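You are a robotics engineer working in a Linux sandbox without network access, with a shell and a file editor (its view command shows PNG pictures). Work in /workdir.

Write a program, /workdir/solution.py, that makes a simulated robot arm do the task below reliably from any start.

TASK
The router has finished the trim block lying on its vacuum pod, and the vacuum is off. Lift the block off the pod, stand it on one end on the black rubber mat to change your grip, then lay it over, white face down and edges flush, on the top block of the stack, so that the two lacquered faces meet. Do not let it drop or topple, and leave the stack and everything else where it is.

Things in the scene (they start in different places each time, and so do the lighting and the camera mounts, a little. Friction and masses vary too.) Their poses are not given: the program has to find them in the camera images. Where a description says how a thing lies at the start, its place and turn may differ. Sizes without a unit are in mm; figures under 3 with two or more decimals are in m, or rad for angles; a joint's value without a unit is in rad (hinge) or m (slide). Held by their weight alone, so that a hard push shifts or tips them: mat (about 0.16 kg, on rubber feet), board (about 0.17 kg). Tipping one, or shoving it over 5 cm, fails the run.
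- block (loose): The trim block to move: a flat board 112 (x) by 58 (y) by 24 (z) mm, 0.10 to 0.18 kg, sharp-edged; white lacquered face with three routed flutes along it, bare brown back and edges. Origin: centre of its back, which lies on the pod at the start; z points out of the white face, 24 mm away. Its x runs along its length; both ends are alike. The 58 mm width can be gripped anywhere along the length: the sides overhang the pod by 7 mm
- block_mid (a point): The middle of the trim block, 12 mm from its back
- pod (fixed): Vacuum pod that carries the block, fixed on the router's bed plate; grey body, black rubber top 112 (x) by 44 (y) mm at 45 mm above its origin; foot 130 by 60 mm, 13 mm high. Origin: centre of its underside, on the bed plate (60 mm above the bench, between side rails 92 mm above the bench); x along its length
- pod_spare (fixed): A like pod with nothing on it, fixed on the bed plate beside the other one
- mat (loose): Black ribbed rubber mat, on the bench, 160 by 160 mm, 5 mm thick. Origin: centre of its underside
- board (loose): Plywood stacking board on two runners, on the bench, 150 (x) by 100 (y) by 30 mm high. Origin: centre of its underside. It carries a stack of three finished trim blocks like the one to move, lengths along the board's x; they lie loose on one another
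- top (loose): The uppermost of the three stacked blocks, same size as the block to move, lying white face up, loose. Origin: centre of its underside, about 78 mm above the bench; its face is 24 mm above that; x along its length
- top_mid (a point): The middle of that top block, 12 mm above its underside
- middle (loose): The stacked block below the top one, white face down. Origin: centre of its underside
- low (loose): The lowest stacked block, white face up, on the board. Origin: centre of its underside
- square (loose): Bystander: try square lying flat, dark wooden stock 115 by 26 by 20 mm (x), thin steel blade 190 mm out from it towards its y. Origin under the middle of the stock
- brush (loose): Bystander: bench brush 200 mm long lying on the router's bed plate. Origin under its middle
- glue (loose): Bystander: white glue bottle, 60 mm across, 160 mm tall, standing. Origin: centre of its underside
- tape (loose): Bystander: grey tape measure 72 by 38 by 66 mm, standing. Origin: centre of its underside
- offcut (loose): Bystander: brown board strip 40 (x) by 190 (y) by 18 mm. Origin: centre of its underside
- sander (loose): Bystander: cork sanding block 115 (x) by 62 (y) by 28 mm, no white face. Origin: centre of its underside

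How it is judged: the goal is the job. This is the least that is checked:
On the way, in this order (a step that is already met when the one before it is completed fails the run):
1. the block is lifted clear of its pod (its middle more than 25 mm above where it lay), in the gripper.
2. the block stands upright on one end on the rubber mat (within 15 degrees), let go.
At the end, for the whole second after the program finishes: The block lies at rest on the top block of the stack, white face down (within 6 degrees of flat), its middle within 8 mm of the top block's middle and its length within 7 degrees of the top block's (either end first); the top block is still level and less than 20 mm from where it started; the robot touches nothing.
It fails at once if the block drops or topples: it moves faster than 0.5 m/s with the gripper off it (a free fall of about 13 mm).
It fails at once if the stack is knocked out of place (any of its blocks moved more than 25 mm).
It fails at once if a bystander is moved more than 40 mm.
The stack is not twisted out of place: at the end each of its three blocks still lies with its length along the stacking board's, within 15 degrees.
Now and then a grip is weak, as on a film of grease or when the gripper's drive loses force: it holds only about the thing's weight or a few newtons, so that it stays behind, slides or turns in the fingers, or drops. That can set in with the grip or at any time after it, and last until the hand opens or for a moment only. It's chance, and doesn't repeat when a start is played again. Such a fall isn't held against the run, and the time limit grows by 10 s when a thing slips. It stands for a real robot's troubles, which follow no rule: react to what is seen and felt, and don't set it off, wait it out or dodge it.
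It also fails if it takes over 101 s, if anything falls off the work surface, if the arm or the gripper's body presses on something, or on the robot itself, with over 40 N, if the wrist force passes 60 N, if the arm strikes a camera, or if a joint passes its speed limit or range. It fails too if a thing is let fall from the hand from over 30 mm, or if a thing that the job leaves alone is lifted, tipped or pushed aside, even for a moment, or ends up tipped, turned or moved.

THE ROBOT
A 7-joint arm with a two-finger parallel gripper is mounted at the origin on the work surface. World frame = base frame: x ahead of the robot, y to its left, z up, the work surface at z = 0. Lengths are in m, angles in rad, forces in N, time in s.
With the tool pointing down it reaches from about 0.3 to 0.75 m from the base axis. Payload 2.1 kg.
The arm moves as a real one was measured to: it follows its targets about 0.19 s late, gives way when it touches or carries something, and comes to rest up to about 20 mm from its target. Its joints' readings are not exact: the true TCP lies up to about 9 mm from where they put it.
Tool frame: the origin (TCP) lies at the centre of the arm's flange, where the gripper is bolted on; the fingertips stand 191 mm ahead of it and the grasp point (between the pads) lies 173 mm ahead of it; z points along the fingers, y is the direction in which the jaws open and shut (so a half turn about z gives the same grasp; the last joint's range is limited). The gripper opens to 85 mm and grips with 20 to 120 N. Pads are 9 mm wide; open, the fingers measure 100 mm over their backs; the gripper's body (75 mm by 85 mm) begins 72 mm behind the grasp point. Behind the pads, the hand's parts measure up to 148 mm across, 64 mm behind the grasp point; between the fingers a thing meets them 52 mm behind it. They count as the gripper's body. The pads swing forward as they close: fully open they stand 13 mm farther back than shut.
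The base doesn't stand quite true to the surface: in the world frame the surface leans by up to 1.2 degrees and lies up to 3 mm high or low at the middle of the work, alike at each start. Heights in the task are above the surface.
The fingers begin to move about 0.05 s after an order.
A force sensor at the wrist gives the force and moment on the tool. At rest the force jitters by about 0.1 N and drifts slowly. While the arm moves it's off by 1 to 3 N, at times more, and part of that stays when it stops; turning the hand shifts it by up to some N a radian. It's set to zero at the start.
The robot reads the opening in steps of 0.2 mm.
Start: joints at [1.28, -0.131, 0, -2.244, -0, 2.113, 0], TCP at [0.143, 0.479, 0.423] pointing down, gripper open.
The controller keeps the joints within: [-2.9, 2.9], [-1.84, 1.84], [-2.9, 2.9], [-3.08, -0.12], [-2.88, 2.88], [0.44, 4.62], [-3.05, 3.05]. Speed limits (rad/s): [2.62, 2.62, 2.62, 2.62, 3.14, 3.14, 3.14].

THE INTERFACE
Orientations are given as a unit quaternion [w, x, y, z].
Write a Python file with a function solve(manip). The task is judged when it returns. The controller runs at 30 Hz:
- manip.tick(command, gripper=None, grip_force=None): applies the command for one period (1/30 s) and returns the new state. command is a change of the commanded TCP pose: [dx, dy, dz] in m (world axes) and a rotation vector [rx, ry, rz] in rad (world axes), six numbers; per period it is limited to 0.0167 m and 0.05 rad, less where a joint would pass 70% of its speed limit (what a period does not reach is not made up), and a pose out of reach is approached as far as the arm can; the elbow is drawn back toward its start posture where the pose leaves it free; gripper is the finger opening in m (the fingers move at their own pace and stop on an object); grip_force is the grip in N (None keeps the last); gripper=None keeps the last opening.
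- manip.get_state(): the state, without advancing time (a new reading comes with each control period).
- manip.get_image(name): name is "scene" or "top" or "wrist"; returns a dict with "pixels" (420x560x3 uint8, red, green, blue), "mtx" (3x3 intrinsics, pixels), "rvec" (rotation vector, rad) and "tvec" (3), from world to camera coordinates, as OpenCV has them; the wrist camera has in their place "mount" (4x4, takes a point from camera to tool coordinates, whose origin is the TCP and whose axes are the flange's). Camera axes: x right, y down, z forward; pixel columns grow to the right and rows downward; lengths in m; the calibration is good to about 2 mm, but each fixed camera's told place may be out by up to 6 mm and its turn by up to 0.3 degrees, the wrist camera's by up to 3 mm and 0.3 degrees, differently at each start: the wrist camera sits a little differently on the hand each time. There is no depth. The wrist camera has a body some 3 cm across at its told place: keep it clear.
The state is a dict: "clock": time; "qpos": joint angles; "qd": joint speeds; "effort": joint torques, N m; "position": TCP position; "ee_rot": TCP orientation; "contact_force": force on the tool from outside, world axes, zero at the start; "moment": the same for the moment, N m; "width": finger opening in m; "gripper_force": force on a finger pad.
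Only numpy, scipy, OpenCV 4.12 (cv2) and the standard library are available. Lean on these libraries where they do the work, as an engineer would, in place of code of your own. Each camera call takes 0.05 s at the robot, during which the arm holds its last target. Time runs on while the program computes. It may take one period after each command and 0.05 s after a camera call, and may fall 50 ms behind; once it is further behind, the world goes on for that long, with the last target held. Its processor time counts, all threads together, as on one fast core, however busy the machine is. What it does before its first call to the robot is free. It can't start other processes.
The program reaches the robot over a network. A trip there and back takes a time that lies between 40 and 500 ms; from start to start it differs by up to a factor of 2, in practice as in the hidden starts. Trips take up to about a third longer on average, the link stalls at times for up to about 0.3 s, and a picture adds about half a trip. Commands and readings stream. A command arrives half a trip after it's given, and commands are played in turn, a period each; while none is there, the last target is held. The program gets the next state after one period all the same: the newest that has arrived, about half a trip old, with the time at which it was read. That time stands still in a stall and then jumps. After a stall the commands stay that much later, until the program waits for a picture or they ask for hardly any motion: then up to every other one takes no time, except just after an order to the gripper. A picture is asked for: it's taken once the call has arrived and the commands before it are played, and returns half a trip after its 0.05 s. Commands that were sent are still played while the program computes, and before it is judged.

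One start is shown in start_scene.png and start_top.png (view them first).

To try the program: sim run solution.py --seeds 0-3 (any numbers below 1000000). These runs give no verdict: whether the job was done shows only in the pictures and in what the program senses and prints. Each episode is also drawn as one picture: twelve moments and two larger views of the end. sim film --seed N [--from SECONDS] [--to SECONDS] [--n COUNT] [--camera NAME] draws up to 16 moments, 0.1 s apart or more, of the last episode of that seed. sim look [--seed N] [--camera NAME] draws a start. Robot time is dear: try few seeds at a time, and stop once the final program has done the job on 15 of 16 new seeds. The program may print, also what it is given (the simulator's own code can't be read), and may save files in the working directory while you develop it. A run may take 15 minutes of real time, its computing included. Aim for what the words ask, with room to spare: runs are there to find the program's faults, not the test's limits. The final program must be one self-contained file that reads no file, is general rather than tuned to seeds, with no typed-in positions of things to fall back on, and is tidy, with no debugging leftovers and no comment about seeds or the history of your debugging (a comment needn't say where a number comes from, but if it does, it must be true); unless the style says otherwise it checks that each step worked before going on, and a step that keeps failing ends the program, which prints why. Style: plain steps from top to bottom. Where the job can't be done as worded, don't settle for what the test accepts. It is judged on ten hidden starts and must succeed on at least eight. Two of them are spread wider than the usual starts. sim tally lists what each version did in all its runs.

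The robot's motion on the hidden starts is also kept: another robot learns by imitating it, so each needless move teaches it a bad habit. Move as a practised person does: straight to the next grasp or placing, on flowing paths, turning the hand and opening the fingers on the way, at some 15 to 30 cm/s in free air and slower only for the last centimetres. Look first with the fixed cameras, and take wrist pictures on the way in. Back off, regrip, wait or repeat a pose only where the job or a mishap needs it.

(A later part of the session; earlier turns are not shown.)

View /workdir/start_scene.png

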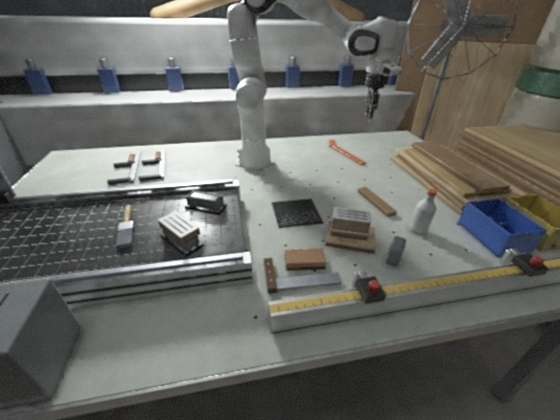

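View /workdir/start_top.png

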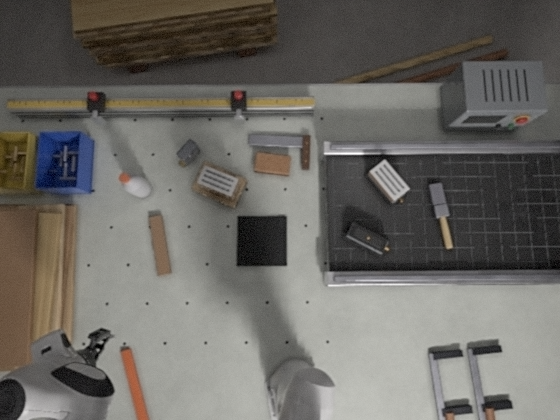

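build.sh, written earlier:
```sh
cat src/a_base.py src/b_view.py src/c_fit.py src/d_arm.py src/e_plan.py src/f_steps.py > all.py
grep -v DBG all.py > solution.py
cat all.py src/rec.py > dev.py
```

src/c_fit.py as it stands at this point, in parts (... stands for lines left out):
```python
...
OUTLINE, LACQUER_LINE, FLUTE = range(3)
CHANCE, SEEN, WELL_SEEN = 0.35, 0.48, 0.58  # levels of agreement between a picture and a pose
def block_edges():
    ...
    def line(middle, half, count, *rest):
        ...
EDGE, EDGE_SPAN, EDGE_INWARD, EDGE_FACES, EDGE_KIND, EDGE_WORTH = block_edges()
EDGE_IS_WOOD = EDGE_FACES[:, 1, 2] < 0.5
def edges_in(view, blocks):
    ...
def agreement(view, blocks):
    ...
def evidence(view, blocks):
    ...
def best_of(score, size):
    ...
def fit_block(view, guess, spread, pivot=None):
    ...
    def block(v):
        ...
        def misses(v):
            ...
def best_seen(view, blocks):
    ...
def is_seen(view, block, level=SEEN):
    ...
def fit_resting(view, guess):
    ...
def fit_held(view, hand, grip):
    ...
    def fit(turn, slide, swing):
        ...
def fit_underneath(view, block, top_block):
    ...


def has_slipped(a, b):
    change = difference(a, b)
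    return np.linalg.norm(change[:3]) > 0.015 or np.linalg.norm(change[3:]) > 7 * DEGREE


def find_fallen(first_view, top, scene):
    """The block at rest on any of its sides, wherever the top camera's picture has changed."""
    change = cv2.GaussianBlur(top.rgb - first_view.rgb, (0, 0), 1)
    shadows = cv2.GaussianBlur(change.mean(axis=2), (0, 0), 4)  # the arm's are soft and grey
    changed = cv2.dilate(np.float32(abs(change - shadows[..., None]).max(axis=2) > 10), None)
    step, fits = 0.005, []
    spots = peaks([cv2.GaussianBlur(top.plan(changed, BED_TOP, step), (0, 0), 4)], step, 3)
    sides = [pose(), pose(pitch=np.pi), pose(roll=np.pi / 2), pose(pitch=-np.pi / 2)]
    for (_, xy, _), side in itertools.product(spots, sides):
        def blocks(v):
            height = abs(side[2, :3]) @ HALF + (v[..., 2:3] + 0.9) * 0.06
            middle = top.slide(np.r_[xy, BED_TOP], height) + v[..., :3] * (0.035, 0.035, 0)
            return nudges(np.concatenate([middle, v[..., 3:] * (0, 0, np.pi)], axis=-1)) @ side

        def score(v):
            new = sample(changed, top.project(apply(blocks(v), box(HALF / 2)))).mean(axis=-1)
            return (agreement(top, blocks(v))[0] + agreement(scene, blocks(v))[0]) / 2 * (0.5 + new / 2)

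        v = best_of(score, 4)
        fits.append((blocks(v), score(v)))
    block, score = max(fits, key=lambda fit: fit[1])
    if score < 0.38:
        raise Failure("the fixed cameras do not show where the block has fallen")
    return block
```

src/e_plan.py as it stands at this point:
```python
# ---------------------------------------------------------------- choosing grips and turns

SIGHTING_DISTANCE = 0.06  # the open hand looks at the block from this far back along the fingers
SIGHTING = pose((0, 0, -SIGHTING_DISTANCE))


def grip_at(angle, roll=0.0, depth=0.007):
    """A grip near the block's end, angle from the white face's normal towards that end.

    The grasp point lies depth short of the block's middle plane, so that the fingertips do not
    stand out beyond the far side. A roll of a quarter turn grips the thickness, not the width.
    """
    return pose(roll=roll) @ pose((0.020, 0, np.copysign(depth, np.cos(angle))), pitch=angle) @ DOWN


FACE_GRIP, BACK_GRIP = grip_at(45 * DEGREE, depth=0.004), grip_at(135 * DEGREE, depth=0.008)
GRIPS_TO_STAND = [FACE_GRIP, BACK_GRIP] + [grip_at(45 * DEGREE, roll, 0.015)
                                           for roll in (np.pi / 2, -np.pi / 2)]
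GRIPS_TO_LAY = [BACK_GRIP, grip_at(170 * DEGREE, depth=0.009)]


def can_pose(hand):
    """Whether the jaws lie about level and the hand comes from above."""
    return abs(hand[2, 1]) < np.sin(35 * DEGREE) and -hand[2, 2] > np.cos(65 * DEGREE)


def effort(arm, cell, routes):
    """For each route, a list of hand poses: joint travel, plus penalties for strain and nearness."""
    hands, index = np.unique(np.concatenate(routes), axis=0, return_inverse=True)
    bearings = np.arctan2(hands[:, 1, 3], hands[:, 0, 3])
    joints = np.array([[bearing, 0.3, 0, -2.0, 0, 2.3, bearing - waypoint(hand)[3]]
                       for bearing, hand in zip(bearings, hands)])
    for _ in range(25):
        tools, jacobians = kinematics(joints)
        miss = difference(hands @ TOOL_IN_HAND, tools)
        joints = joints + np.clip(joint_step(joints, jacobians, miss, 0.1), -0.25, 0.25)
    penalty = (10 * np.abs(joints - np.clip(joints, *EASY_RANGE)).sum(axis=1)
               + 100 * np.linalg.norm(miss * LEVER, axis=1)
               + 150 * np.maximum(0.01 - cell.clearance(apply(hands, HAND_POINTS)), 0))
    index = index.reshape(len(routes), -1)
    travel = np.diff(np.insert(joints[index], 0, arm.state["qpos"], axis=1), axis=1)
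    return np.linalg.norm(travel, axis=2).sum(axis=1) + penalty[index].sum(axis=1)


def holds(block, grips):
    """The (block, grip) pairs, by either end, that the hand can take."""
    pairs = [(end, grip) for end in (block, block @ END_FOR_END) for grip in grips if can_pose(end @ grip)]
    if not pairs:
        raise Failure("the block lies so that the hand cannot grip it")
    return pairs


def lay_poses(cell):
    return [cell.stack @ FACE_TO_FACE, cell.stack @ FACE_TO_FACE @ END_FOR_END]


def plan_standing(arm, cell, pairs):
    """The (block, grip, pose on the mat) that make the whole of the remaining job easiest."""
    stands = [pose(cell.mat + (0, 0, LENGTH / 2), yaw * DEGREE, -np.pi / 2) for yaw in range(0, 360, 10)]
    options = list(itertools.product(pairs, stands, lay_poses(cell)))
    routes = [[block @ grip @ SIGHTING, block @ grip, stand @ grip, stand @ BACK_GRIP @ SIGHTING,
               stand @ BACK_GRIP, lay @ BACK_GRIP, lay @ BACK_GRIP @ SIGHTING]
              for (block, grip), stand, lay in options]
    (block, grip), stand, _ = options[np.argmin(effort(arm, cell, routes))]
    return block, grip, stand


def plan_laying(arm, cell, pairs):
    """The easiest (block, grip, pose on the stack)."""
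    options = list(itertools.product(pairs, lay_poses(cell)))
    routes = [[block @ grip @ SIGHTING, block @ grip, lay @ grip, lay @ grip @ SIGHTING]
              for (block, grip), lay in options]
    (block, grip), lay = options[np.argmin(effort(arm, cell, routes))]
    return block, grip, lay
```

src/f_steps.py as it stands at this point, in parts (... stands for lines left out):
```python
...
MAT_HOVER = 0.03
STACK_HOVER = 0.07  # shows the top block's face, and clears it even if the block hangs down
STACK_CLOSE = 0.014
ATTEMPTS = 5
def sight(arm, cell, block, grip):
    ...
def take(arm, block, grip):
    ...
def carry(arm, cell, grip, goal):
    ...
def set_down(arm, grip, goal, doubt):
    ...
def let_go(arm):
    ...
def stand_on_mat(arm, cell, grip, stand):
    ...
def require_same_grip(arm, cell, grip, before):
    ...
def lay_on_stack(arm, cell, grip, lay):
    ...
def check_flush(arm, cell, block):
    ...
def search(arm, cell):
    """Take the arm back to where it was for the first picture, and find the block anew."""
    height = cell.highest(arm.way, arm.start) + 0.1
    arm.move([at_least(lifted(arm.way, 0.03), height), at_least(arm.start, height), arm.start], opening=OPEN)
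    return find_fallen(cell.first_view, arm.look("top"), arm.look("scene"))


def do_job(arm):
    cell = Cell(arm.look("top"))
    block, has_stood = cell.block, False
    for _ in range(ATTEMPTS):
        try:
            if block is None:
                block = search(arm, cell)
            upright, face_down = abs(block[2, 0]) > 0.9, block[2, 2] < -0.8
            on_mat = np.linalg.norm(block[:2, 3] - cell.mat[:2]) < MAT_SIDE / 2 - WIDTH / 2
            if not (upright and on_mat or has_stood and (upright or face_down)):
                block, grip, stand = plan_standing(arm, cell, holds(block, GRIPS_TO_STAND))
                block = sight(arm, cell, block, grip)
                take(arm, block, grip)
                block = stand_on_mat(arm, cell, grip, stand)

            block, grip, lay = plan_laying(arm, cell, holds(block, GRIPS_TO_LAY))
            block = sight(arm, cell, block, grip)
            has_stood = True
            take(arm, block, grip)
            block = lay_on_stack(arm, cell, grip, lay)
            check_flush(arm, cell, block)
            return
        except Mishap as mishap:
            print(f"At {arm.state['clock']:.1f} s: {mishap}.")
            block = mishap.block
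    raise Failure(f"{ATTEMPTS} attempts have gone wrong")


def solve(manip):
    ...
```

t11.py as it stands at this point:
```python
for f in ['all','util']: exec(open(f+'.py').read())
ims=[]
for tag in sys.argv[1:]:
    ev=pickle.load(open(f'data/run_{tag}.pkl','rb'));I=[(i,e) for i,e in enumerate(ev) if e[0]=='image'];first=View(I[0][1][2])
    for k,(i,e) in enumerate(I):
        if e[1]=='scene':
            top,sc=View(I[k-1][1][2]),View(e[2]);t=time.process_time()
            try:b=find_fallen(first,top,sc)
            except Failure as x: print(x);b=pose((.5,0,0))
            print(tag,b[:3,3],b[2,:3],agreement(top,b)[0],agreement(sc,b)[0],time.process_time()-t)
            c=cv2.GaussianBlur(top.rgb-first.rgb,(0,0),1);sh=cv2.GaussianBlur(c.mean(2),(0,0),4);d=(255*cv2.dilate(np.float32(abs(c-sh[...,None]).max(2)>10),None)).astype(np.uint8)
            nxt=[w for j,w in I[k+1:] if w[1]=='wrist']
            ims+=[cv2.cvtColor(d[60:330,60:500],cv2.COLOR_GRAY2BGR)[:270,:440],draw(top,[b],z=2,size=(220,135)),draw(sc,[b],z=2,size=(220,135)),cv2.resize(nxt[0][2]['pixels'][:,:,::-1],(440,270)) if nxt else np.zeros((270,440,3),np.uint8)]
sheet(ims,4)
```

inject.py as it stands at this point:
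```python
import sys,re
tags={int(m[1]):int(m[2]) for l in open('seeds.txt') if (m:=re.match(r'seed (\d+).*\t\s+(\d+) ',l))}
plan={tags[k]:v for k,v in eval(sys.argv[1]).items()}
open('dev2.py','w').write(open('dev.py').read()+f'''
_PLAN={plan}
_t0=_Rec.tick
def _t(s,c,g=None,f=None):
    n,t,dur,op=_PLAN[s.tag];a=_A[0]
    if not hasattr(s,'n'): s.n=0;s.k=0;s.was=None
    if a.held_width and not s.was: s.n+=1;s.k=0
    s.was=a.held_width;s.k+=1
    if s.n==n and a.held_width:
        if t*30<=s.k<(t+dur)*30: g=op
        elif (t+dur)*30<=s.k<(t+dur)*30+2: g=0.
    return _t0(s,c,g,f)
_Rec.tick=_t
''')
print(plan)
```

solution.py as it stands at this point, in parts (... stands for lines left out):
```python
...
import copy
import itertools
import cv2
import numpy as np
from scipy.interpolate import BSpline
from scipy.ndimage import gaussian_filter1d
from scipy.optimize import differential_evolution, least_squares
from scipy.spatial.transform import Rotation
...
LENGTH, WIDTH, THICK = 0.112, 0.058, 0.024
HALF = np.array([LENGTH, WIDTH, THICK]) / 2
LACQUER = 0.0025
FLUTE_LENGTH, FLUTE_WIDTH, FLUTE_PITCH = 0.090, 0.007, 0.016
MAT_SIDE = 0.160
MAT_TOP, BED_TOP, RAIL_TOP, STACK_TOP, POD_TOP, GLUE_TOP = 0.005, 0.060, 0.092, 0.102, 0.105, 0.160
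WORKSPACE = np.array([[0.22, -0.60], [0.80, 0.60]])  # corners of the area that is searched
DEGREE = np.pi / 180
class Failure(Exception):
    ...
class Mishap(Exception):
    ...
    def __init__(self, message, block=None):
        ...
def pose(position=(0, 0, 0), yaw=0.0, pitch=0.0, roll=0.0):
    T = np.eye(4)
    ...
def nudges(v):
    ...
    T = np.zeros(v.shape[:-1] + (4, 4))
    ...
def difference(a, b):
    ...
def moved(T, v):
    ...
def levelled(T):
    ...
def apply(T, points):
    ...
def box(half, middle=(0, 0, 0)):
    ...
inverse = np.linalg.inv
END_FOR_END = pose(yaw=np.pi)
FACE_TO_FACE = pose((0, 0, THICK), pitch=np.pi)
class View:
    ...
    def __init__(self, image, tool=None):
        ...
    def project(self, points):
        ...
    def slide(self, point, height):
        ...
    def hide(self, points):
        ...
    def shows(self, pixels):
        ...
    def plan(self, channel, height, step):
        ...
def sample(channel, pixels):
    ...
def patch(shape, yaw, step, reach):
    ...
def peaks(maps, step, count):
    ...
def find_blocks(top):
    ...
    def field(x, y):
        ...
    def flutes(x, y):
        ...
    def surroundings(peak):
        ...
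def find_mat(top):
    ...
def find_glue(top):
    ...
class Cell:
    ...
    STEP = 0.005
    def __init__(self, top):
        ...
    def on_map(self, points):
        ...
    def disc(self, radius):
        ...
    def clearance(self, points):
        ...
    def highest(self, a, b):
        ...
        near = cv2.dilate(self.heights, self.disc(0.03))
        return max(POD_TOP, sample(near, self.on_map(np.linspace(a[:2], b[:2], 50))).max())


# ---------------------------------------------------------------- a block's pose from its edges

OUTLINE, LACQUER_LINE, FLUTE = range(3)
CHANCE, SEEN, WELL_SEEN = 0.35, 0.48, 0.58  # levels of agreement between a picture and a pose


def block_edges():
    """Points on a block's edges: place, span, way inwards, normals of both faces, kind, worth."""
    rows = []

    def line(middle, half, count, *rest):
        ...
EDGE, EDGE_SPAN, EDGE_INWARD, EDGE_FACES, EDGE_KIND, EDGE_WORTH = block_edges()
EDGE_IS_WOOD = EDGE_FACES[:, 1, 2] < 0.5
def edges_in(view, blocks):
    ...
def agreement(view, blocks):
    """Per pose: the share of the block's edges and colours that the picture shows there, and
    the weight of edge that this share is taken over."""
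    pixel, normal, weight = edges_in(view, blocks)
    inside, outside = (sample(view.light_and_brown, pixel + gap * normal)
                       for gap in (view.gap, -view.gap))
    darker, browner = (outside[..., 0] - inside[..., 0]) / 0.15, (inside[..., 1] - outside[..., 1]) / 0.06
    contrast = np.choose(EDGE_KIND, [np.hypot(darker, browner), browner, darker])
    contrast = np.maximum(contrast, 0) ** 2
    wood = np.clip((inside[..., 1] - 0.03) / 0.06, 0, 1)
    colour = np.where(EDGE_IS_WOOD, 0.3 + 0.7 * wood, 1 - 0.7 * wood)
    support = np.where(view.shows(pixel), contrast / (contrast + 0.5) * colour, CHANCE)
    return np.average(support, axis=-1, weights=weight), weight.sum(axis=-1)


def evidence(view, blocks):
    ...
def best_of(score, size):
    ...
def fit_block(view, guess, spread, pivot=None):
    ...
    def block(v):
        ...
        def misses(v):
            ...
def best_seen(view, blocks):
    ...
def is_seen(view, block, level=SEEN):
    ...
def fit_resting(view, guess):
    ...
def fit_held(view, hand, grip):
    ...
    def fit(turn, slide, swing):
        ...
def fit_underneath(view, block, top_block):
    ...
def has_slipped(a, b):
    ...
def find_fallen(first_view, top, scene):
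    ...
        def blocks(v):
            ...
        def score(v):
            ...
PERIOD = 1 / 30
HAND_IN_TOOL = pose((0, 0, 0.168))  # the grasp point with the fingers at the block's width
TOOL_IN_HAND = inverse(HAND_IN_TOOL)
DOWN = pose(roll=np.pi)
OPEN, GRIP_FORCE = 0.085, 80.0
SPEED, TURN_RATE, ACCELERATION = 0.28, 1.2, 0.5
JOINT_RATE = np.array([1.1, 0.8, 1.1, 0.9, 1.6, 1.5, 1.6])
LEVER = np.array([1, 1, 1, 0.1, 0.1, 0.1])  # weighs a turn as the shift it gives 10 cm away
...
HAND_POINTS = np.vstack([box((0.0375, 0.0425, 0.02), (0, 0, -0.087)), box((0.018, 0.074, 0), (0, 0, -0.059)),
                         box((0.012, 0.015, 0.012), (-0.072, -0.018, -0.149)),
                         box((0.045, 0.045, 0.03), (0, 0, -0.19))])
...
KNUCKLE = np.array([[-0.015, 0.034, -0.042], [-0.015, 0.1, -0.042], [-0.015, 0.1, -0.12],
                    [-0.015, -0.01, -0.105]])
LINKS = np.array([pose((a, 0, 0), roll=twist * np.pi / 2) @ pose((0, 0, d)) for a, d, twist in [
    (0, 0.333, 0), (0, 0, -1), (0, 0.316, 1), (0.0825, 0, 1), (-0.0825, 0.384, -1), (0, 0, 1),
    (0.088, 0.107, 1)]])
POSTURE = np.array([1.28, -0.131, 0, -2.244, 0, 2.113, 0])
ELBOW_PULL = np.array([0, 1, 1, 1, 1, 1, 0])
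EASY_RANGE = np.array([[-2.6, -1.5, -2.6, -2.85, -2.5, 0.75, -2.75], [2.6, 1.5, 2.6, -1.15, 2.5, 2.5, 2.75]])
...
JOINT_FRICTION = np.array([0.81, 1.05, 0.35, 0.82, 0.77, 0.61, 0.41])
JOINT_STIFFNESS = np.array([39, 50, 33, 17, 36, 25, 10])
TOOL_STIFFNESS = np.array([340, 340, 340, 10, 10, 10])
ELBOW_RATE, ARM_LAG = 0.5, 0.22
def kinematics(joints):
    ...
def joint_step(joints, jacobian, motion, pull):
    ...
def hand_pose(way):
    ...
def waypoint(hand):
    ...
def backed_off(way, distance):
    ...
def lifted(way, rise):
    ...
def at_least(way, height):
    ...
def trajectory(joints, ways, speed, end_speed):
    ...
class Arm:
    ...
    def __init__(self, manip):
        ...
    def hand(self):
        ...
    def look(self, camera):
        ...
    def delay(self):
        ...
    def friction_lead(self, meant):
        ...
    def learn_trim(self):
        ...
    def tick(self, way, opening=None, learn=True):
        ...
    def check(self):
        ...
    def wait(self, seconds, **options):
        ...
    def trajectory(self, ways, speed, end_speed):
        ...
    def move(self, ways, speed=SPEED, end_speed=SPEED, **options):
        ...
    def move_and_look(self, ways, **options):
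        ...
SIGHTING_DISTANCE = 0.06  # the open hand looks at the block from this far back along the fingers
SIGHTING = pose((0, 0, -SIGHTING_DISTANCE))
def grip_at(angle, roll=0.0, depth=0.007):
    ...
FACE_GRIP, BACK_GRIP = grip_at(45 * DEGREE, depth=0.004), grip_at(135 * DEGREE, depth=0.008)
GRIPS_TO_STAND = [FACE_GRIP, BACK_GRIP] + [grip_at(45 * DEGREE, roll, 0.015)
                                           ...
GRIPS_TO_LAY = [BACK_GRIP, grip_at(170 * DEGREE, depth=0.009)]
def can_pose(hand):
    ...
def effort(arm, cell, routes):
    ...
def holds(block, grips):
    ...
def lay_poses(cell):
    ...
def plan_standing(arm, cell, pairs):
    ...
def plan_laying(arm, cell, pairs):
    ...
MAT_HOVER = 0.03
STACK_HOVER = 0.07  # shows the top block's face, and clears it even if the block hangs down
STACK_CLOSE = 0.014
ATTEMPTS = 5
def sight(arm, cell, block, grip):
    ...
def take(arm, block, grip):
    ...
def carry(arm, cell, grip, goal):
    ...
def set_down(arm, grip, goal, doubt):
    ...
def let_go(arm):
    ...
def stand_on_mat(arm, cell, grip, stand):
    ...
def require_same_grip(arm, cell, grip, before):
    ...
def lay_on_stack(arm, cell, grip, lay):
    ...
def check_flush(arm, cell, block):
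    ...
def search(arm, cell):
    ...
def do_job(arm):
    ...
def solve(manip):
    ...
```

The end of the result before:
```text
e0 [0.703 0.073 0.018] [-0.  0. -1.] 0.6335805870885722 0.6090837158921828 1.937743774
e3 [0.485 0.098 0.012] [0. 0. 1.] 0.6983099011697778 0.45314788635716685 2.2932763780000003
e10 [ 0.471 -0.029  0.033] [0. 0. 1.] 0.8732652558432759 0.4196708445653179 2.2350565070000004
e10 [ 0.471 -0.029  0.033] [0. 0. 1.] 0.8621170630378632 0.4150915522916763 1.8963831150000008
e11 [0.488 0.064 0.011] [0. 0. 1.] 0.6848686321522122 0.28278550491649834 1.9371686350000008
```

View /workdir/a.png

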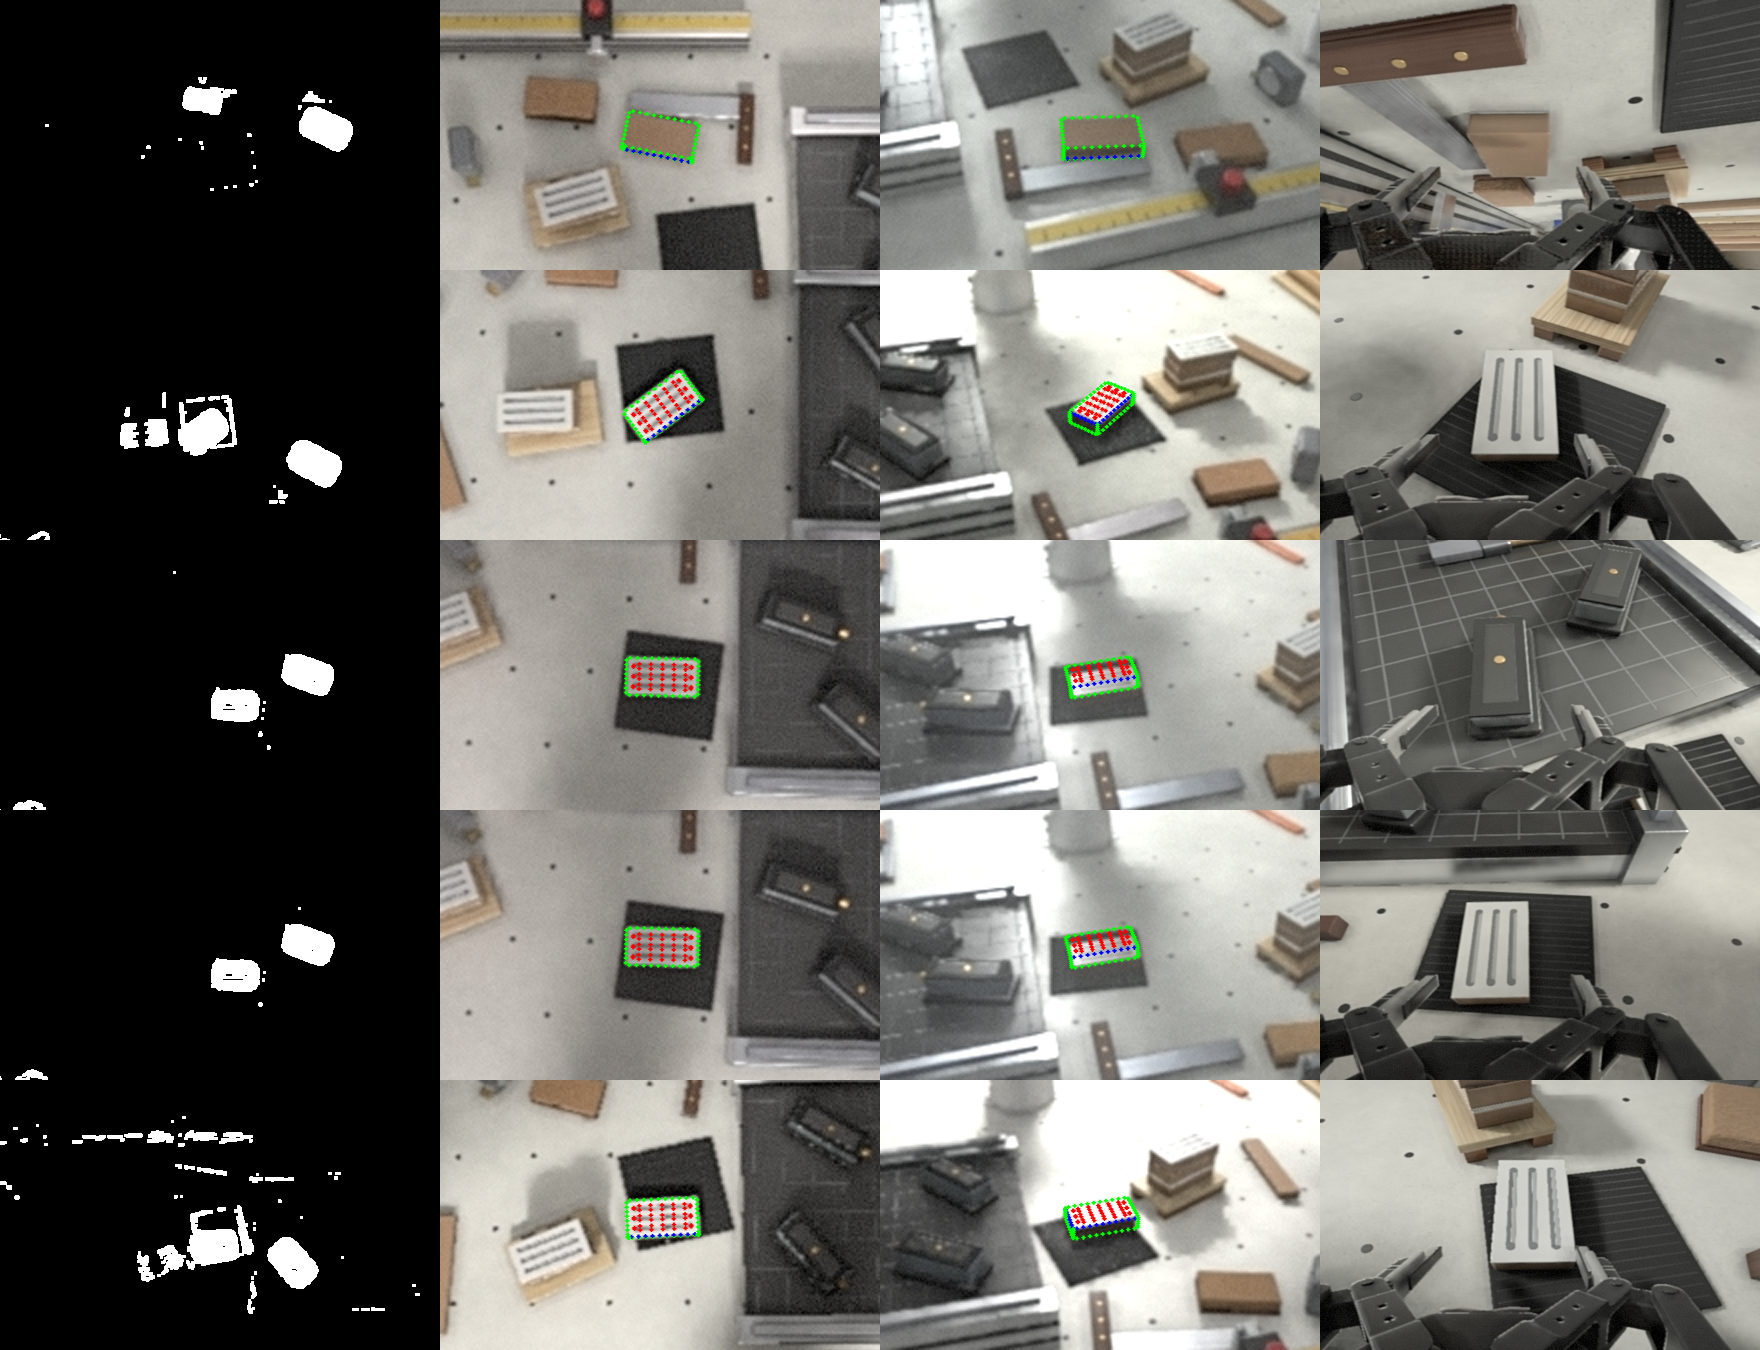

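```bash
cd /workdir && python3 - <<'E'
p='src/c_fit.py';s=open(p).read()
s=s.replace('def find_fallen(first_view, top, scene):','def find_fallen(cell, top, scene):').replace('top.rgb - first_view.rgb','top.rgb - cell.first_view.rgb')
s=s.replace('''        fits.append((blocks(v), score(v)))
''','''        block = blocks(v)
        is_stack = block[2, 2] > 0 and np.linalg.norm(block[:2, 3] - cell.stack[:2, 3]) < 0.03
        fits.append((block, 0 if is_stack else score(v)))
''').replace('is_stack = block[2, 2] > 0 and','is_stack = block[2, 2] > 0.5 and')
open(p,'w').write(s)
p='src/e_plan.py';s=open(p).read()
old=s[s.index('def grip_at'):s.index('def can_pose')]
new='''def grip_at(angle, depth, roll=0.0):
    """A grip near the block's end, angle from the white face's normal towards that end.

    The grasp point lies depth short of the block's middle plane, so that the fingertips keep off
    what it rests on. A roll of a quarter turn grips the thickness, not the width.
    """
    return pose(roll=roll) @ pose((0.020, 0, np.copysign(depth, np.cos(angle))), pitch=angle) @ DOWN


POD_GRIP, BACK_GRIP = grip_at(45 * DEGREE, 0.004), grip_at(135 * DEGREE, 0.008)
GRIPS_OFF_FLOOR = [grip_at(45 * DEGREE, 0.009), grip_at(135 * DEGREE, 0.009),
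                   grip_at(45 * DEGREE, 0.015, np.pi / 2), grip_at(45 * DEGREE, 0.015, -np.pi / 2)]
GRIPS_TO_LAY = [BACK_GRIP, grip_at(170 * DEGREE, 0.009)]


'''
s=s.replace(old,new).replace('GRIPS_OFF_FLOOR','GRIPS_WHEN_FALLEN').replace('''                   grip_at(45 * DEGREE, 0.015, np.pi / 2)''','''                     grip_at(45 * DEGREE, 0.015, np.pi / 2)''')
open(p,'w').write(s)
p='src/f_steps.py';s=open(p).read()
s=s.replace('find_fallen(cell.first_view,','find_fallen(cell,')
s=s.replace('''                block, grip, stand = plan_standing(arm, cell, holds(block, GRIPS_TO_STAND))
''','''                grips = [POD_GRIP] if on_pod else GRIPS_WHEN_FALLEN
                block, grip, stand = plan_standing(arm, cell, holds(block, grips))
''').replace('''            on_mat = np.linalg.norm(block[:2, 3] - cell.mat''','''            on_pod = block[2, 2] > 0.8 and np.linalg.norm(block[:3, 3] - cell.block[:3, 3]) < 0.03
            on_mat = np.linalg.norm(block[:2, 3] - cell.mat''')
open(p,'w').write(s)
s=open('t11.py').read().replace('find_fallen(first,','find_fallen(Cell(first),');open('t11.py','w').write(s)
E
sh build.sh; grep -n "FACE_GRIP\|GRIPS_TO_STAND" *.py | grep -v "^dev2\|^exp" | head; python3 t11.py e0 e3 e10 e11
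cat > turn.py <<'E'
import sys,re
tags={int(m[1]):int(m[2]) for l in open('seeds.txt') if (m:=re.match(r'seed (\d+).*\t\s+(\d+) ',l))}
plan={tags[k]:v for k,v in eval(sys.argv[1]).items()}
open('dev2.py','w').write(open('dev.py').read()+f'''
_PLAN={plan}
_sight,_take,_N=sight,take,[0,0]
def _real(i,grip):
    _N[i]+=1;a=_PLAN[_A[0].manip.tag].get(_N[i])
    return grip if a is None else grip_at(a*DEGREE,0.004)
def sight(arm,cell,block,grip): return _sight(arm,cell,block,_real(0,grip))
def take(arm,block,grip): return _take(arm,block,_real(1,grip))
''')
E
python3 turn.py "{6:{2:45},9:{1:62,2:100}}"; sim run dev2.py --seeds 6,9
```

```text
t5.py:6:    b,g,st=plan_standing(A,cell,holds(cell.block,GRIPS_TO_STAND));t2=time.process_time()
t7.py:3:for tag,k,g in [('a0',1,FACE_GRIP),('a1',1,FACE_GRIP),('a3',1,FACE_GRIP),('a13',1,FACE_GRIP),('a0',3,BACK_GRIP),('a1',3,BACK_GRIP),('a1',4,BACK_GRIP),('a3',3,BACK_GRIP),('a3',4,BACK_GRIP)]:
t9.py:12:    a=A();b,g,st=plan_standing(a,cell,holds(cell.block,GRIPS_TO_STAND));w=waypoint(b@g);goal=backed_off(w,.06)
e0 [0.703 0.073 0.018] [-0.  0. -1.] 0.6335805870885722 0.6090837158921828 2.263194332
e3 [0.485 0.098 0.012] [0. 0. 1.] 0.6983099011697778 0.45314788635716685 2.6750939600000003
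e10 [ 0.471 -0.029  0.033] [0. 0. 1.] 0.8732652558432759 0.4196708445653179 3.295495034
e10 [ 0.471 -0.029  0.033] [0. 0. 1.] 0.8621170630378632 0.4150915522916763 3.264665076
e11 [0.488 0.064 0.011] [0. 0. 1.] 0.6848686321522122 0.28278550491649834 3.2676493759999996
seed 6: ran (42.63 s, 3.22 s of it while the program computed)
  peaks (forces smoothed over 0.04 s; joint_speed as a share of its limit): {'wrist_N': 7.73, 'joint_speed': 0.49}
  printed:
      fit rest 4.8 0.87 645 [ 4.7 -6.9  9.5] [ 0.4  0.8 -1.3]
      fit held 10.1 0.75 654 [-2.5  0.6 -0.8] [-0.3  0.2  0. ]
      fit held 10.1 0.75 655 [-2.5  0.6 -0.9] [-0.3  0.2  0. ]
      fit rest 14.4 0.8 511 [-1.2  1.8 -1.3] [-0.3  0.5 -0.3]
      fit held 19.8 0.16 -135 [-2.3 -0.2 -9.5] [ 1.3 -1.5 -1.4]
      fit held 19.8 0.62 445 [ -0.3   0.5 -14.7] [0.6 0.9 0.6]
      fit held 19.8 0.57 348 [-4.5  0.  -2.8] [-0.4 26.4  1.2]
      fit held 19.8 0.39 56 [  1.1   0.7 -11.7] [ 0.3 30.1  0. ]
      fit held 19.8 0.26 -57 [  3.4  -1.5 -18.8] [ 0.1 17.6 -0. ]
      fit held 19.8 0.31 -29 [20.1  0.3  8.9] [  0.2 -17.1  -1.3]
      fit held 19.8 0.35 4 [ 0.4  0.5 -9.5] [  0.  -27.8  -0.2]
      fit held 19.8 0.32 -24 [1.  0.5 0.8] [-0.   2.6 -0. ]
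      fit held 23.6 0.71 582 [-0.  -0.1 -0.2] [-0.1  0.4 -0.1]
      fit held 23.6 0.71 580 [-0.  -0.1 -0.2] [-0.1  0.5 -0.1]
    At 26.4 s: the block moved in the fingers.
      fit rest 29.3 0.87 289 [ 3.3 -7.8 -6.3] [0.4 0.6 0.1]
      fit held 34.9 0.68 232 [-1.9  0.9  0.1] [-0.1 -0.2 -0.8]
      fit held 34.9 0.68 232 [-1.9  0.8  0.1] [-0.1 -0.2 -0.7]
      fit rest 34.9 0.58 238 [-6.3 -7.   3.7] [ 0.5 -0.2  1.1]
      fit rest 34.9 0.59 250 [-6.  -6.8  4.4] [ 0.5 -1.2  1.4]
      fit rest 34.9 0.58 241 [-0.2  0.2  0.6] [ 0.7 -0.3  0.2]
      fit held 36.9 0.74 275 [ 1.1 -0.1  2.9] [-0.   1.7  0.7]
      fit held 36.9 0.74 276 [ 1.1 -0.1  2.9] [-0.   1.7  0.7]
      fit rest 36.9 0.56 222 [-0.1  1.2 -1.1] [-0.   0.1  0.2]
    DBG touch [ 0.0007 -0.0002 -0.0007  0.0019  0.0021  0.0006]
      fit rest 40.8 0.73 204 [0.7 0.1 4.1] [0.2 0.4 0.4]
      fit rest 40.8 0.44 73 [ 1.4  0.  -4.2] [ 0.   0.  -0.3]
    DBG final [ 0.0021 -0.0019 -0.0007 -0.013  -0.0247 -0.0012]
    The block lies on the stack, 2.8 mm and 1.6 degrees from flush.
    TAG 18586
seed 9: ran (48.75 s, 4.12 s of it while the program computed)
  peaks (forces smoothed over 0.04 s; joint_speed as a share of its limit): {'wrist_N': 6.27, 'joint_speed': 0.46}
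  printed:
      fit rest 4.9 0.88 572 [-1.5 -3.6  7.7] [0.5 0.7 1.8]
      fit held 10.8 0.53 275 [ -2.4   1.3 -10.8] [ 0.4 -6.4 -1.3]
      fit held 10.8 0.35 3 [ 2.  -2.2 16.3] [ 0.4 23.8  0.3]
      fit held 10.8 0.42 110 [  3.4   0.9 -19.7] [ -0.6 -24.4  -0. ]
      fit held 10.8 0.52 243 [ -2.3   1.1 -19.3] [ -0.5 -19.4  -1. ]
      fit held 10.8 0.72 543 [ -1.1   1.  -11.8] [  0.1 -15.5  -0.2]
      fit held 10.8 0.72 543 [-6.2  1.   0.8] [ 0.1 14.5 -0.2]
      fit held 10.8 0.48 180 [5.3 1.1 6.5] [ 0.  28.5  0.1]
      fit held 10.8 0.46 74 [-45.6   0.1 -46.4] [ -0.1 -14.4   0. ]
    The block has moved in the fingers; standing it up as it is now held.
      fit held 13.6 0.75 585 [0.4 0.  0.4] [-0.1 -0.4 -0.1]
      fit held 13.6 0.75 585 [0.4 0.  0.4] [-0.1 -0.4 -0.1]
      fit rest 19.2 0.78 295 [ 2.  -4.2 -0.7] [-0.  1. -0.]
      fit held 24.6 0.32 -21 [-8.4  1.5 -6.8] [0.5 1.6 1. ]
      fit held 24.6 0.34 -23 [-8.8  4.4 13.5] [ 1.4 -5.3 -1.1]
      fit held 24.6 0.66 326 [  2.7   1.  -14. ] [ -0.3 -24.9  -0.2]
      fit held 24.6 0.66 326 [ 2.1  1.  -4.5] [-0.4  5.1 -0.1]
      fit held 24.6 0.48 128 [4.  0.3 1.7] [ 0.1 31.7  0. ]
      fit held 24.6 0.51 124 [-12.3   0.  -19.8] [-0.1 23.3 -0. ]
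      fit held 24.6 0.33 -15 [-30.5   4.5 -19.3] [-0.  -7.3  0. ]
      fit held 24.6 0.4 41 [-30.8  -0.4  16.4] [ 0. -1.  0.]
      fit held 28.6 0.74 404 [ 0.1  0.1 -0. ] [ 0.2 -0.  -0.1]
      fit held 28.6 0.74 404 [ 0.1  0.1 -0. ] [ 0.2 -0.  -0.1]
    At 31.7 s: the block moved in the fingers.
      fit rest 34.0 0.79 239 [ 1.1 -3.3 -1.3] [-0.3  1.2 -0.5]
      fit held 39.8 0.65 216 [-1.8  1.6 -2.4] [ 0. -1. -1.]
      fit held 39.8 0.65 217 [-1.9  1.5 -2.4] [ 0. -1. -1.]
      fit rest 39.8 0.55 208 [-2.4  3.6  2.2] [-0.  -0.1  1.1]
      fit rest 39.8 0.56 218 [-2.6  3.5  2.2] [-0.   0.2  1. ]
      fit rest 39.8 0.56 219 [-0.3 -0.  -0. ] [ 0.   0.3 -0. ]
      fit held 42.3 0.69 248 [ 0.2 -0.1 -0.2] [-0.  -0.1  0.2]
      fit held 42.3 0.69 248 [ 0.2 -0.1 -0.2] [-0.1 -0.1  0.2]
      fit rest 42.3 0.52 174 [ 1.2  1.  -1.7] [-0.  0.  0.]
    DBG touch [-0.0007 -0.0004  0.0002  0.0021  0.0015  0.0014]
      fit rest 47.1 0.67 172 [1.6 0.3 2.1] [-0.2  0.3  0.4]
      fit rest 47.1 0.4 44 [-1.   0.7 -1.1] [ 0.  -0.  -0.1]
    DBG final [-0.0001 -0.0007 -0.0009 -0.0033  0.0037 -0.0034]
    The block lies on the stack, 0.7 mm and 0.3 degrees from flush.
    TAG 49410
seed 6 drawn, picture: /workdir/pics/film_44_6.png
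seed 9 drawn, picture: /workdir/pics/film_44_9.png
2 run
```

View /workdir/pics/film_44_6.png

```bash
cd /workdir && mv data/run_18586.pkl data/run_f6.pkl; mv data/run_49410.pkl data/run_f9.pkl; cat util.py showfit.py t8.py; ls data
```

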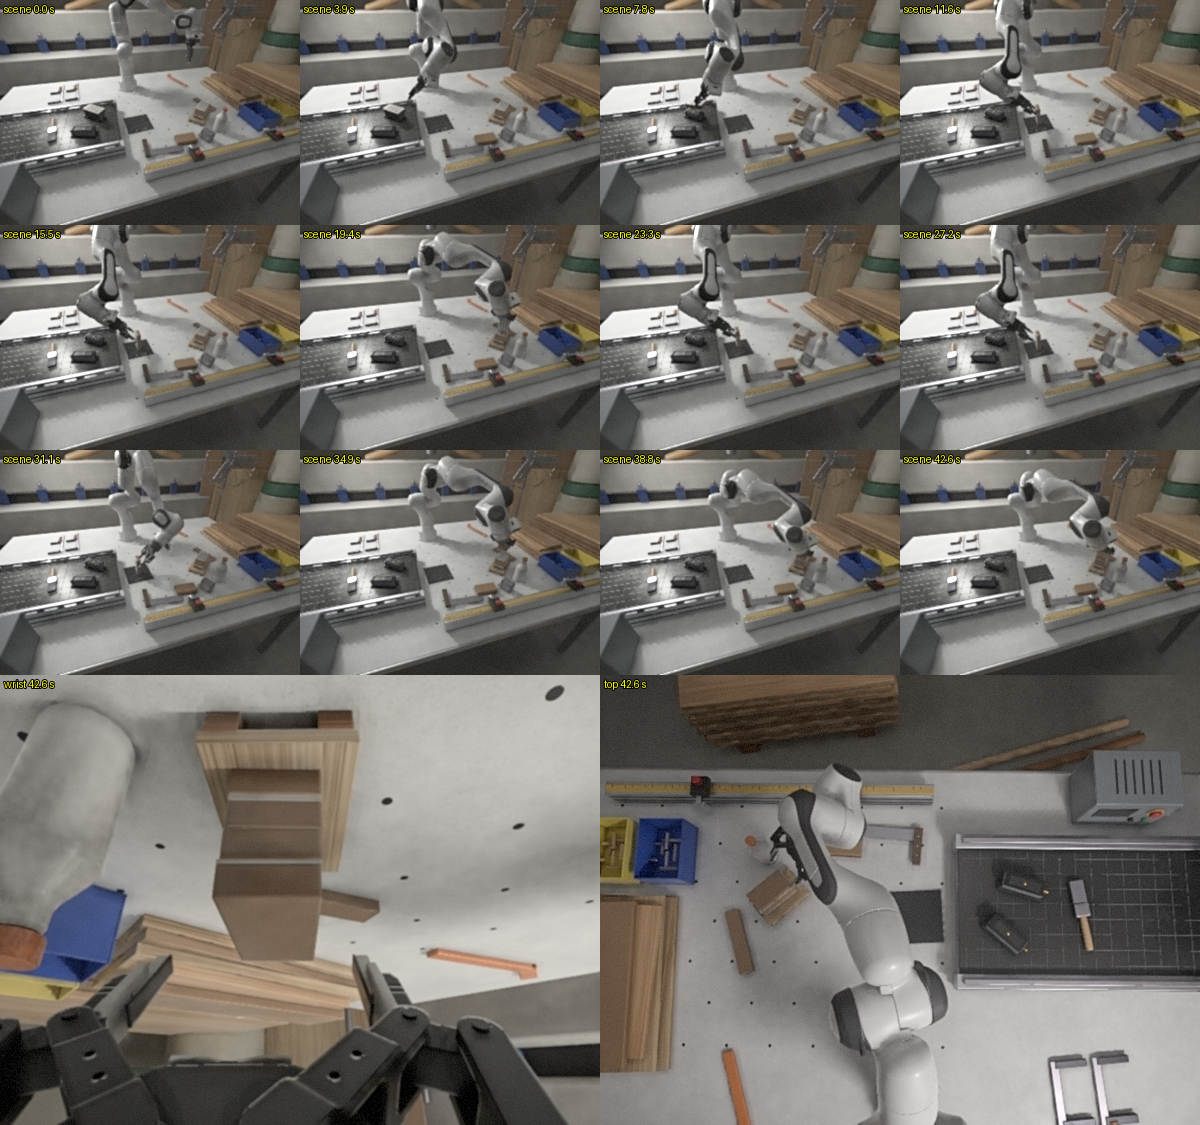

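```text
import pickle,time,sys,glob
def wrist_views(tag):
    ev=pickle.load(open(f'data/run_{tag}.pkl','rb'));out=[]
    for i,e in enumerate(ev):
        if e[0]=='image' and e[1]=='wrist':
            s=ev[i+1][1];T=pose(s['position']);T[:3,:3]=Rotation.from_quat(s['ee_rot'],scalar_first=True).as_matrix()
            out.append((View(e[2],T),T@HAND_IN_TOOL));[out[-1][0].hide(apply(T@HAND_IN_TOOL,KNUCKLE*(1,k,1))) for k in(-1,1)]
    return View([e for e in ev if e[0]=='image'][0][2]),out
def draw(v,Ts,z=3,size=(200,280),c=None):
    if c is None: c=np.mean([v.project(T[:3,3]) for T in Ts],0)
    x0=int(np.clip(c[0]-size[0]/2,0,560-size[0]));y0=int(np.clip(c[1]-size[1]/2,0,420-size[1]))
    im=cv2.resize(np.clip(v.rgb[y0:y0+size[1],x0:x0+size[0],::-1]*1.2,0,255).astype(np.uint8),None,fx=z,fy=z,interpolation=cv2.INTER_CUBIC)
    for T in Ts:
        p,n,seen=edges_in(v,T);seen=(seen>0)&v.shows(p)
        for q,k in zip(p[seen],EDGE_KIND[seen]): cv2.circle(im,tuple((((q-(x0,y0)+.5)*z-.5)*4).astype(int)),6,[(0,255,0),(255,0,0),(0,0,255)][k],-1,cv2.LINE_AA,2)
    return im
def sheet(ims,n,f='a.png'):
    ims=ims+[np.zeros_like(ims[0])]*(-len(ims)%n);cv2.imwrite(f,np.vstack([np.hstack(ims[i:i+n]) for i in range(0,len(ims),n)]))
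def rel(a,b):
    d=np.linalg.inv(a)@b;return np.r_[d[:3,3]*1e3,np.degrees(Rotation.from_matrix(d[:3,:3]).as_rotvec())].round(1)
np.set_printoptions(precision=3,suppress=True,linewidth=200)
for f in ['all','util']: exec(open(f+'.py').read())
ims=[]
for tag in sys.argv[1:]:
    ev=pickle.load(open(f'data/run_{tag}.pkl','rb'));cur=None
    def flush():
        if cur:
            ims.append(draw(cur[0],[max(f,key=lambda a:a[1])[0] for f in cur[1].values()],z=2,size=(250,370),c=(235,185)))
    for i,e in enumerate(ev):
        if e[0]=='image' and e[1]=='wrist':
            flush();s=ev[i+1][1];T=pose(s['position']);T[:3,:3]=Rotation.from_quat(s['ee_rot'],scalar_first=True).as_matrix();cur=(View(e[2],T),{})
        if e[0]=='fit': cur[1].setdefault(e[5] is None,[]).append((e[2],e[3]))
    flush()
sheet(ims,4 if len(ims)<=8 else 5)
for f in ['all','util']: exec(open(f+'.py').read())
from multiprocessing import Pool
def cases(tag):
    ev=pickle.load(open(f'data/run_{tag}.pkl','rb'));V=wrist_views(tag)[1];k=-1;seen=set();out=[]
    for e in ev:
        if e[0]=='image' and e[1]=='wrist':k+=1
        if e[0]=='fit' and (k,e[5] is None) not in seen: seen.add((k,e[5] is None));out.append((k,V[k],e))
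    return out
def run(tag):
    rng=np.random.default_rng(0);ims={};txt=''
    for k,(v,h),e in cases(tag):
        held=e[5] is not None
        if held:
            def f(g): gr=fit_held(v,h,inverse(g)@h);T=h@inverse(gr);return T,agreement(v,T)[0]
        else: f=lambda g:((T:=fit_resting(v,g)),agreement(v,T)[0])
        T,s=f(e[1]);r=[]
        for _ in range(N):
            g=h@nudges(rng.uniform(-1,1,6)*np.r_[.006,.003,.006,np.array([1,2,1])*DEGREE])@inverse(h)@T if held else moved(T,rng.uniform(-1,1,6)*np.r_[.022,.022,.012,0,0,4*DEGREE])
            try:o=f(g);r.append(np.r_[rel(T,o[0]),o[1]])
            except Exception:r.append(np.ones(7)*99)
        r=np.array(r);txt+=f'{tag} {k} {"held" if held else "rest"} {rel(e[1],T)} {s:.2f}  dev {abs(r[:,:6]).max(0)} {r[:,6].min():.2f} bad {(abs(r[:,:3]).max(1)>3).sum()}\n'
        ims.setdefault(k,(v,[]))[1].append(T)
        if held: v.hide(apply(T,box(HALF+.002)))
    for v,_ in ims.values(): v.unhidden[:]=1
    return txt,[draw(v,Ts,z=2,size=(200,370),c=(235,185)) for v,Ts in ims.values()]
N=int(sys.argv[1])
with Pool(4) as P: o=P.map(run,sys.argv[2:])
print(''.join(t for t,_ in o));sheet(sum((i for _,i in o),[])[:15],5)
exp1.pkl
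run_11058.pkl
run_19203.pkl
run_19675.pkl
run_27841.pkl
run_31281.pkl
run_37133.pkl
run_38129.pkl
run_41655.pkl
run_42271.pkl
run_46578.pkl
run_53256.pkl
run_53811.pkl
run_6181.pkl
run_a0.pkl
run_a1.pkl
run_a13.pkl
run_a3.pkl
run_b1.pkl
run_b13.pkl
run_b6.pkl
run_c12.pkl
run_c14.pkl
run_c2.pkl
run_c9.pkl
run_d4.pkl
run_d5.pkl
run_d7.pkl
run_d8.pkl
run_e0.pkl
run_e10.pkl
run_e11.pkl
run_e3.pkl
run_f6.pkl
run_f9.pkl
s000.pkl
s001.pkl
s002.pkl
s003.pkl
s004.pkl
s005.pkl
s006.pkl
s007.pkl
s008.pkl
s009.pkl
s010.pkl
s011.pkl
s012.pkl
s013.pkl
s014.pkl
s015.pkl
```

```bash
cd /workdir && cat > t12.py <<'E'
for f in ['all','util']: exec(open(f+'.py').read())
def vis(v,T):
    p,n,w=edges_in(v,T);f=np.average(v.shows(p),weights=w);a=agreement(v,T)[0]
    return f'{a:.2f}/{CHANCE+(a-CHANCE)/max(f,.3):.2f}({f:.2f})'
for tag in 'c12 c14 c2 c9 d4 d5 d7 d8 e0 e10 e11 e3 f6 f9'.split():
    ev=pickle.load(open(f'data/run_{tag}.pkl','rb'));V=wrist_views(tag)[1];k=-1;G={}
    for e in ev:
        if e[0]=='image' and e[1]=='wrist':k+=1
        if e[0]=='fit': G.setdefault(k,[]).append(e)
    out=[]
    for k,es in G.items():
        v,h=V[k];held=[e for e in es if e[5] is not None];rest=[e for e in es if e[5] is None and e[4][0]>.01]
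        if held:
            b=max(held,key=lambda e:e[3])[2];out.append('H'+vis(v,b));v.hide(apply(b,box(HALF+.002)))
        if rest: out.append(('S' if held else 'R')+vis(v,max(rest,key=lambda e:e[3])[2]))
    print(tag,*out)
E
python3 t12.py
```

```text
c12 R0.87/0.87(1.00) H0.71/0.76(0.89) R0.75/0.75(1.00) H0.77/0.78(0.96) S0.66/0.72(0.83) R0.79/0.79(1.00)
c14 R0.87/0.87(1.00) H0.75/0.80(0.88) R0.72/0.72(1.00) H0.71/0.72(0.98) S0.58/0.67(0.73) R0.76/0.76(1.00)
c2 R0.90/0.90(1.00) H0.72/0.77(0.89) R0.82/0.82(1.00) H0.76/0.77(0.96) S0.62/0.71(0.76) R0.72/0.72(1.00)
c9 R0.86/0.86(1.00) H0.71/0.75(0.89) R0.79/0.79(1.00) H0.64/0.66(0.94) S0.56/0.62(0.78) R0.65/0.65(1.00)
d4 R0.84/0.84(1.00) H0.68/0.73(0.89) R0.81/0.81(1.00) H0.66/0.68(0.94) S0.65/0.68(0.91) H0.68/0.70(0.94) R0.70/0.70(1.00)
d5 R0.90/0.90(1.00) H0.70/0.75(0.89) R0.81/0.81(1.00) H0.78/0.81(0.95) S0.67/0.74(0.82) H0.81/0.82(0.96) R0.80/0.80(1.00)
d7 R0.88/0.88(1.00) H0.75/0.80(0.89) R0.81/0.81(1.00) H0.75/0.77(0.95) S0.61/0.69(0.79) H0.73/0.76(0.95) R0.69/0.69(1.00)
d8 R0.87/0.87(1.00) H0.77/0.82(0.89) R0.81/0.81(1.00) H0.69/0.71(0.95) S0.70/0.79(0.78) H0.75/0.77(0.96) R0.86/0.86(1.00)
e0 R0.90/0.90(1.00) R0.69/0.69(1.00) H0.78/0.80(0.97) R0.81/0.81(1.00) H0.74/0.77(0.94) S0.64/0.73(0.76) H0.69/0.71(0.94) R0.75/0.75(1.00)
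e10 R0.89/0.89(1.00) R0.33/0.33(1.00) R0.92/0.92(1.00) H0.77/0.82(0.90) R0.81/0.81(1.00) H0.70/0.72(0.97) S0.64/0.74(0.76) H0.70/0.72(0.95) R0.74/0.74(1.00)
e11 R0.92/0.92(1.00) H0.79/0.85(0.88) R0.82/0.82(1.00) R0.87/0.88(0.98) H0.82/0.85(0.94) H0.81/0.84(0.94) R0.82/0.82(1.00) H0.80/0.83(0.94) S0.72/0.83(0.76) H0.82/0.84(0.96) R0.83/0.83(1.00)
e3 R0.91/0.91(1.00) H0.77/0.82(0.89) R0.82/0.82(1.00) R0.86/0.86(1.00) R0.87/0.87(1.00) H0.74/0.78(0.91) R0.82/0.82(1.00) H0.78/0.78(1.00) S0.73/0.83(0.80) H0.79/0.79(1.00) R0.74/0.74(1.00)
f6 R0.87/0.87(1.00) H0.75/0.81(0.89) R0.80/0.80(1.00) H0.62/0.67(0.86) H0.71/0.76(0.87) R0.87/0.87(1.00) H0.68/0.69(0.96) S0.59/0.65(0.78) H0.74/0.74(0.99) R0.73/0.73(1.00)
f9 R0.88/0.88(1.00) H0.72/0.77(0.88) H0.75/0.80(0.89) R0.78/0.78(1.00) H0.66/0.69(0.93) H0.74/0.77(0.93) R0.79/0.79(1.00) H0.65/0.67(0.94) S0.56/0.62(0.78) H0.69/0.72(0.94) R0.67/0.67(1.00)
```

```bash
cd /workdir && python3 - <<'E'
p='src/c_fit.py';s=open(p).read()
s=s.replace('''    support = np.where(view.shows(pixel), contrast / (contrast + 0.5) * colour, CHANCE)
    return np.average(support, axis=-1, weights=weight), weight.sum(axis=-1)
''','''    support, unhidden = contrast / (contrast + 0.5) * colour, weight * view.shows(pixel)
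    counted = np.maximum(unhidden.sum(axis=-1), 0.6 * weight.sum(axis=-1))
    return CHANCE + np.sum((support - CHANCE) * unhidden, axis=-1) / counted, counted
''').replace('0.35, 0.48, 0.58','0.35, 0.48, 0.60')
s=s.replace('''    """Per pose: the share of the block's edges and colours that the picture shows there, and
    the weight of edge that this share is taken over."""''','''    """Per pose: the share of the block's unhidden edges and colours that the picture bears out,
    and the weight of edge that this share is taken over."""''')
open(p,'w').write(s)
E
sh build.sh; python3 t11.py e0 e3 e11; python3 -m pyflakes solution.py 2>&1 | head; awk 'length>110{print FILENAME": "FNR": "length}' solution.py
python3 - <<'E'
import ast,re,collections
s=open('/workdir/solution.py').read();t=ast.parse(s)
names=[n.name for n in ast.walk(t) if isinstance(n,(ast.FunctionDef,ast.ClassDef))]+[n.id for n in ast.walk(t) if isinstance(n,ast.Name) and isinstance(n.ctx,ast.Store)]+[a.arg for n in ast.walk(t) if isinstance(n,ast.arguments) for a in n.args]
print({n for n in names if len(re.findall(r'\b'+n+r'\b',s))<2})
for f in ast.walk(t):
    if isinstance(f,ast.FunctionDef):
        L={n.id for n in ast.walk(f) if isinstance(n,ast.Name) and isinstance(n.ctx,ast.Load)}
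        u=[a.arg for a in f.args.args if a.arg not in L]+[n.id for n in ast.walk(f) if isinstance(n,ast.Name) and isinstance(n.ctx,ast.Store) and n.id not in L and n.id!='_']
        if u: print(f.name,u)
E
```

```text
e0 [0.703 0.073 0.018] [-0.  0. -1.] 0.6335805935217397 0.6090837238553011 2.069642804
e3 [0.485 0.098 0.012] [0. 0. 1.] 0.6983099103991293 0.45314789036913405 2.0235670440000004
e11 [0.488 0.064 0.011] [0. 0. 1.] 0.6848686365877894 0.2827855101086224 2.063358631
set()
```

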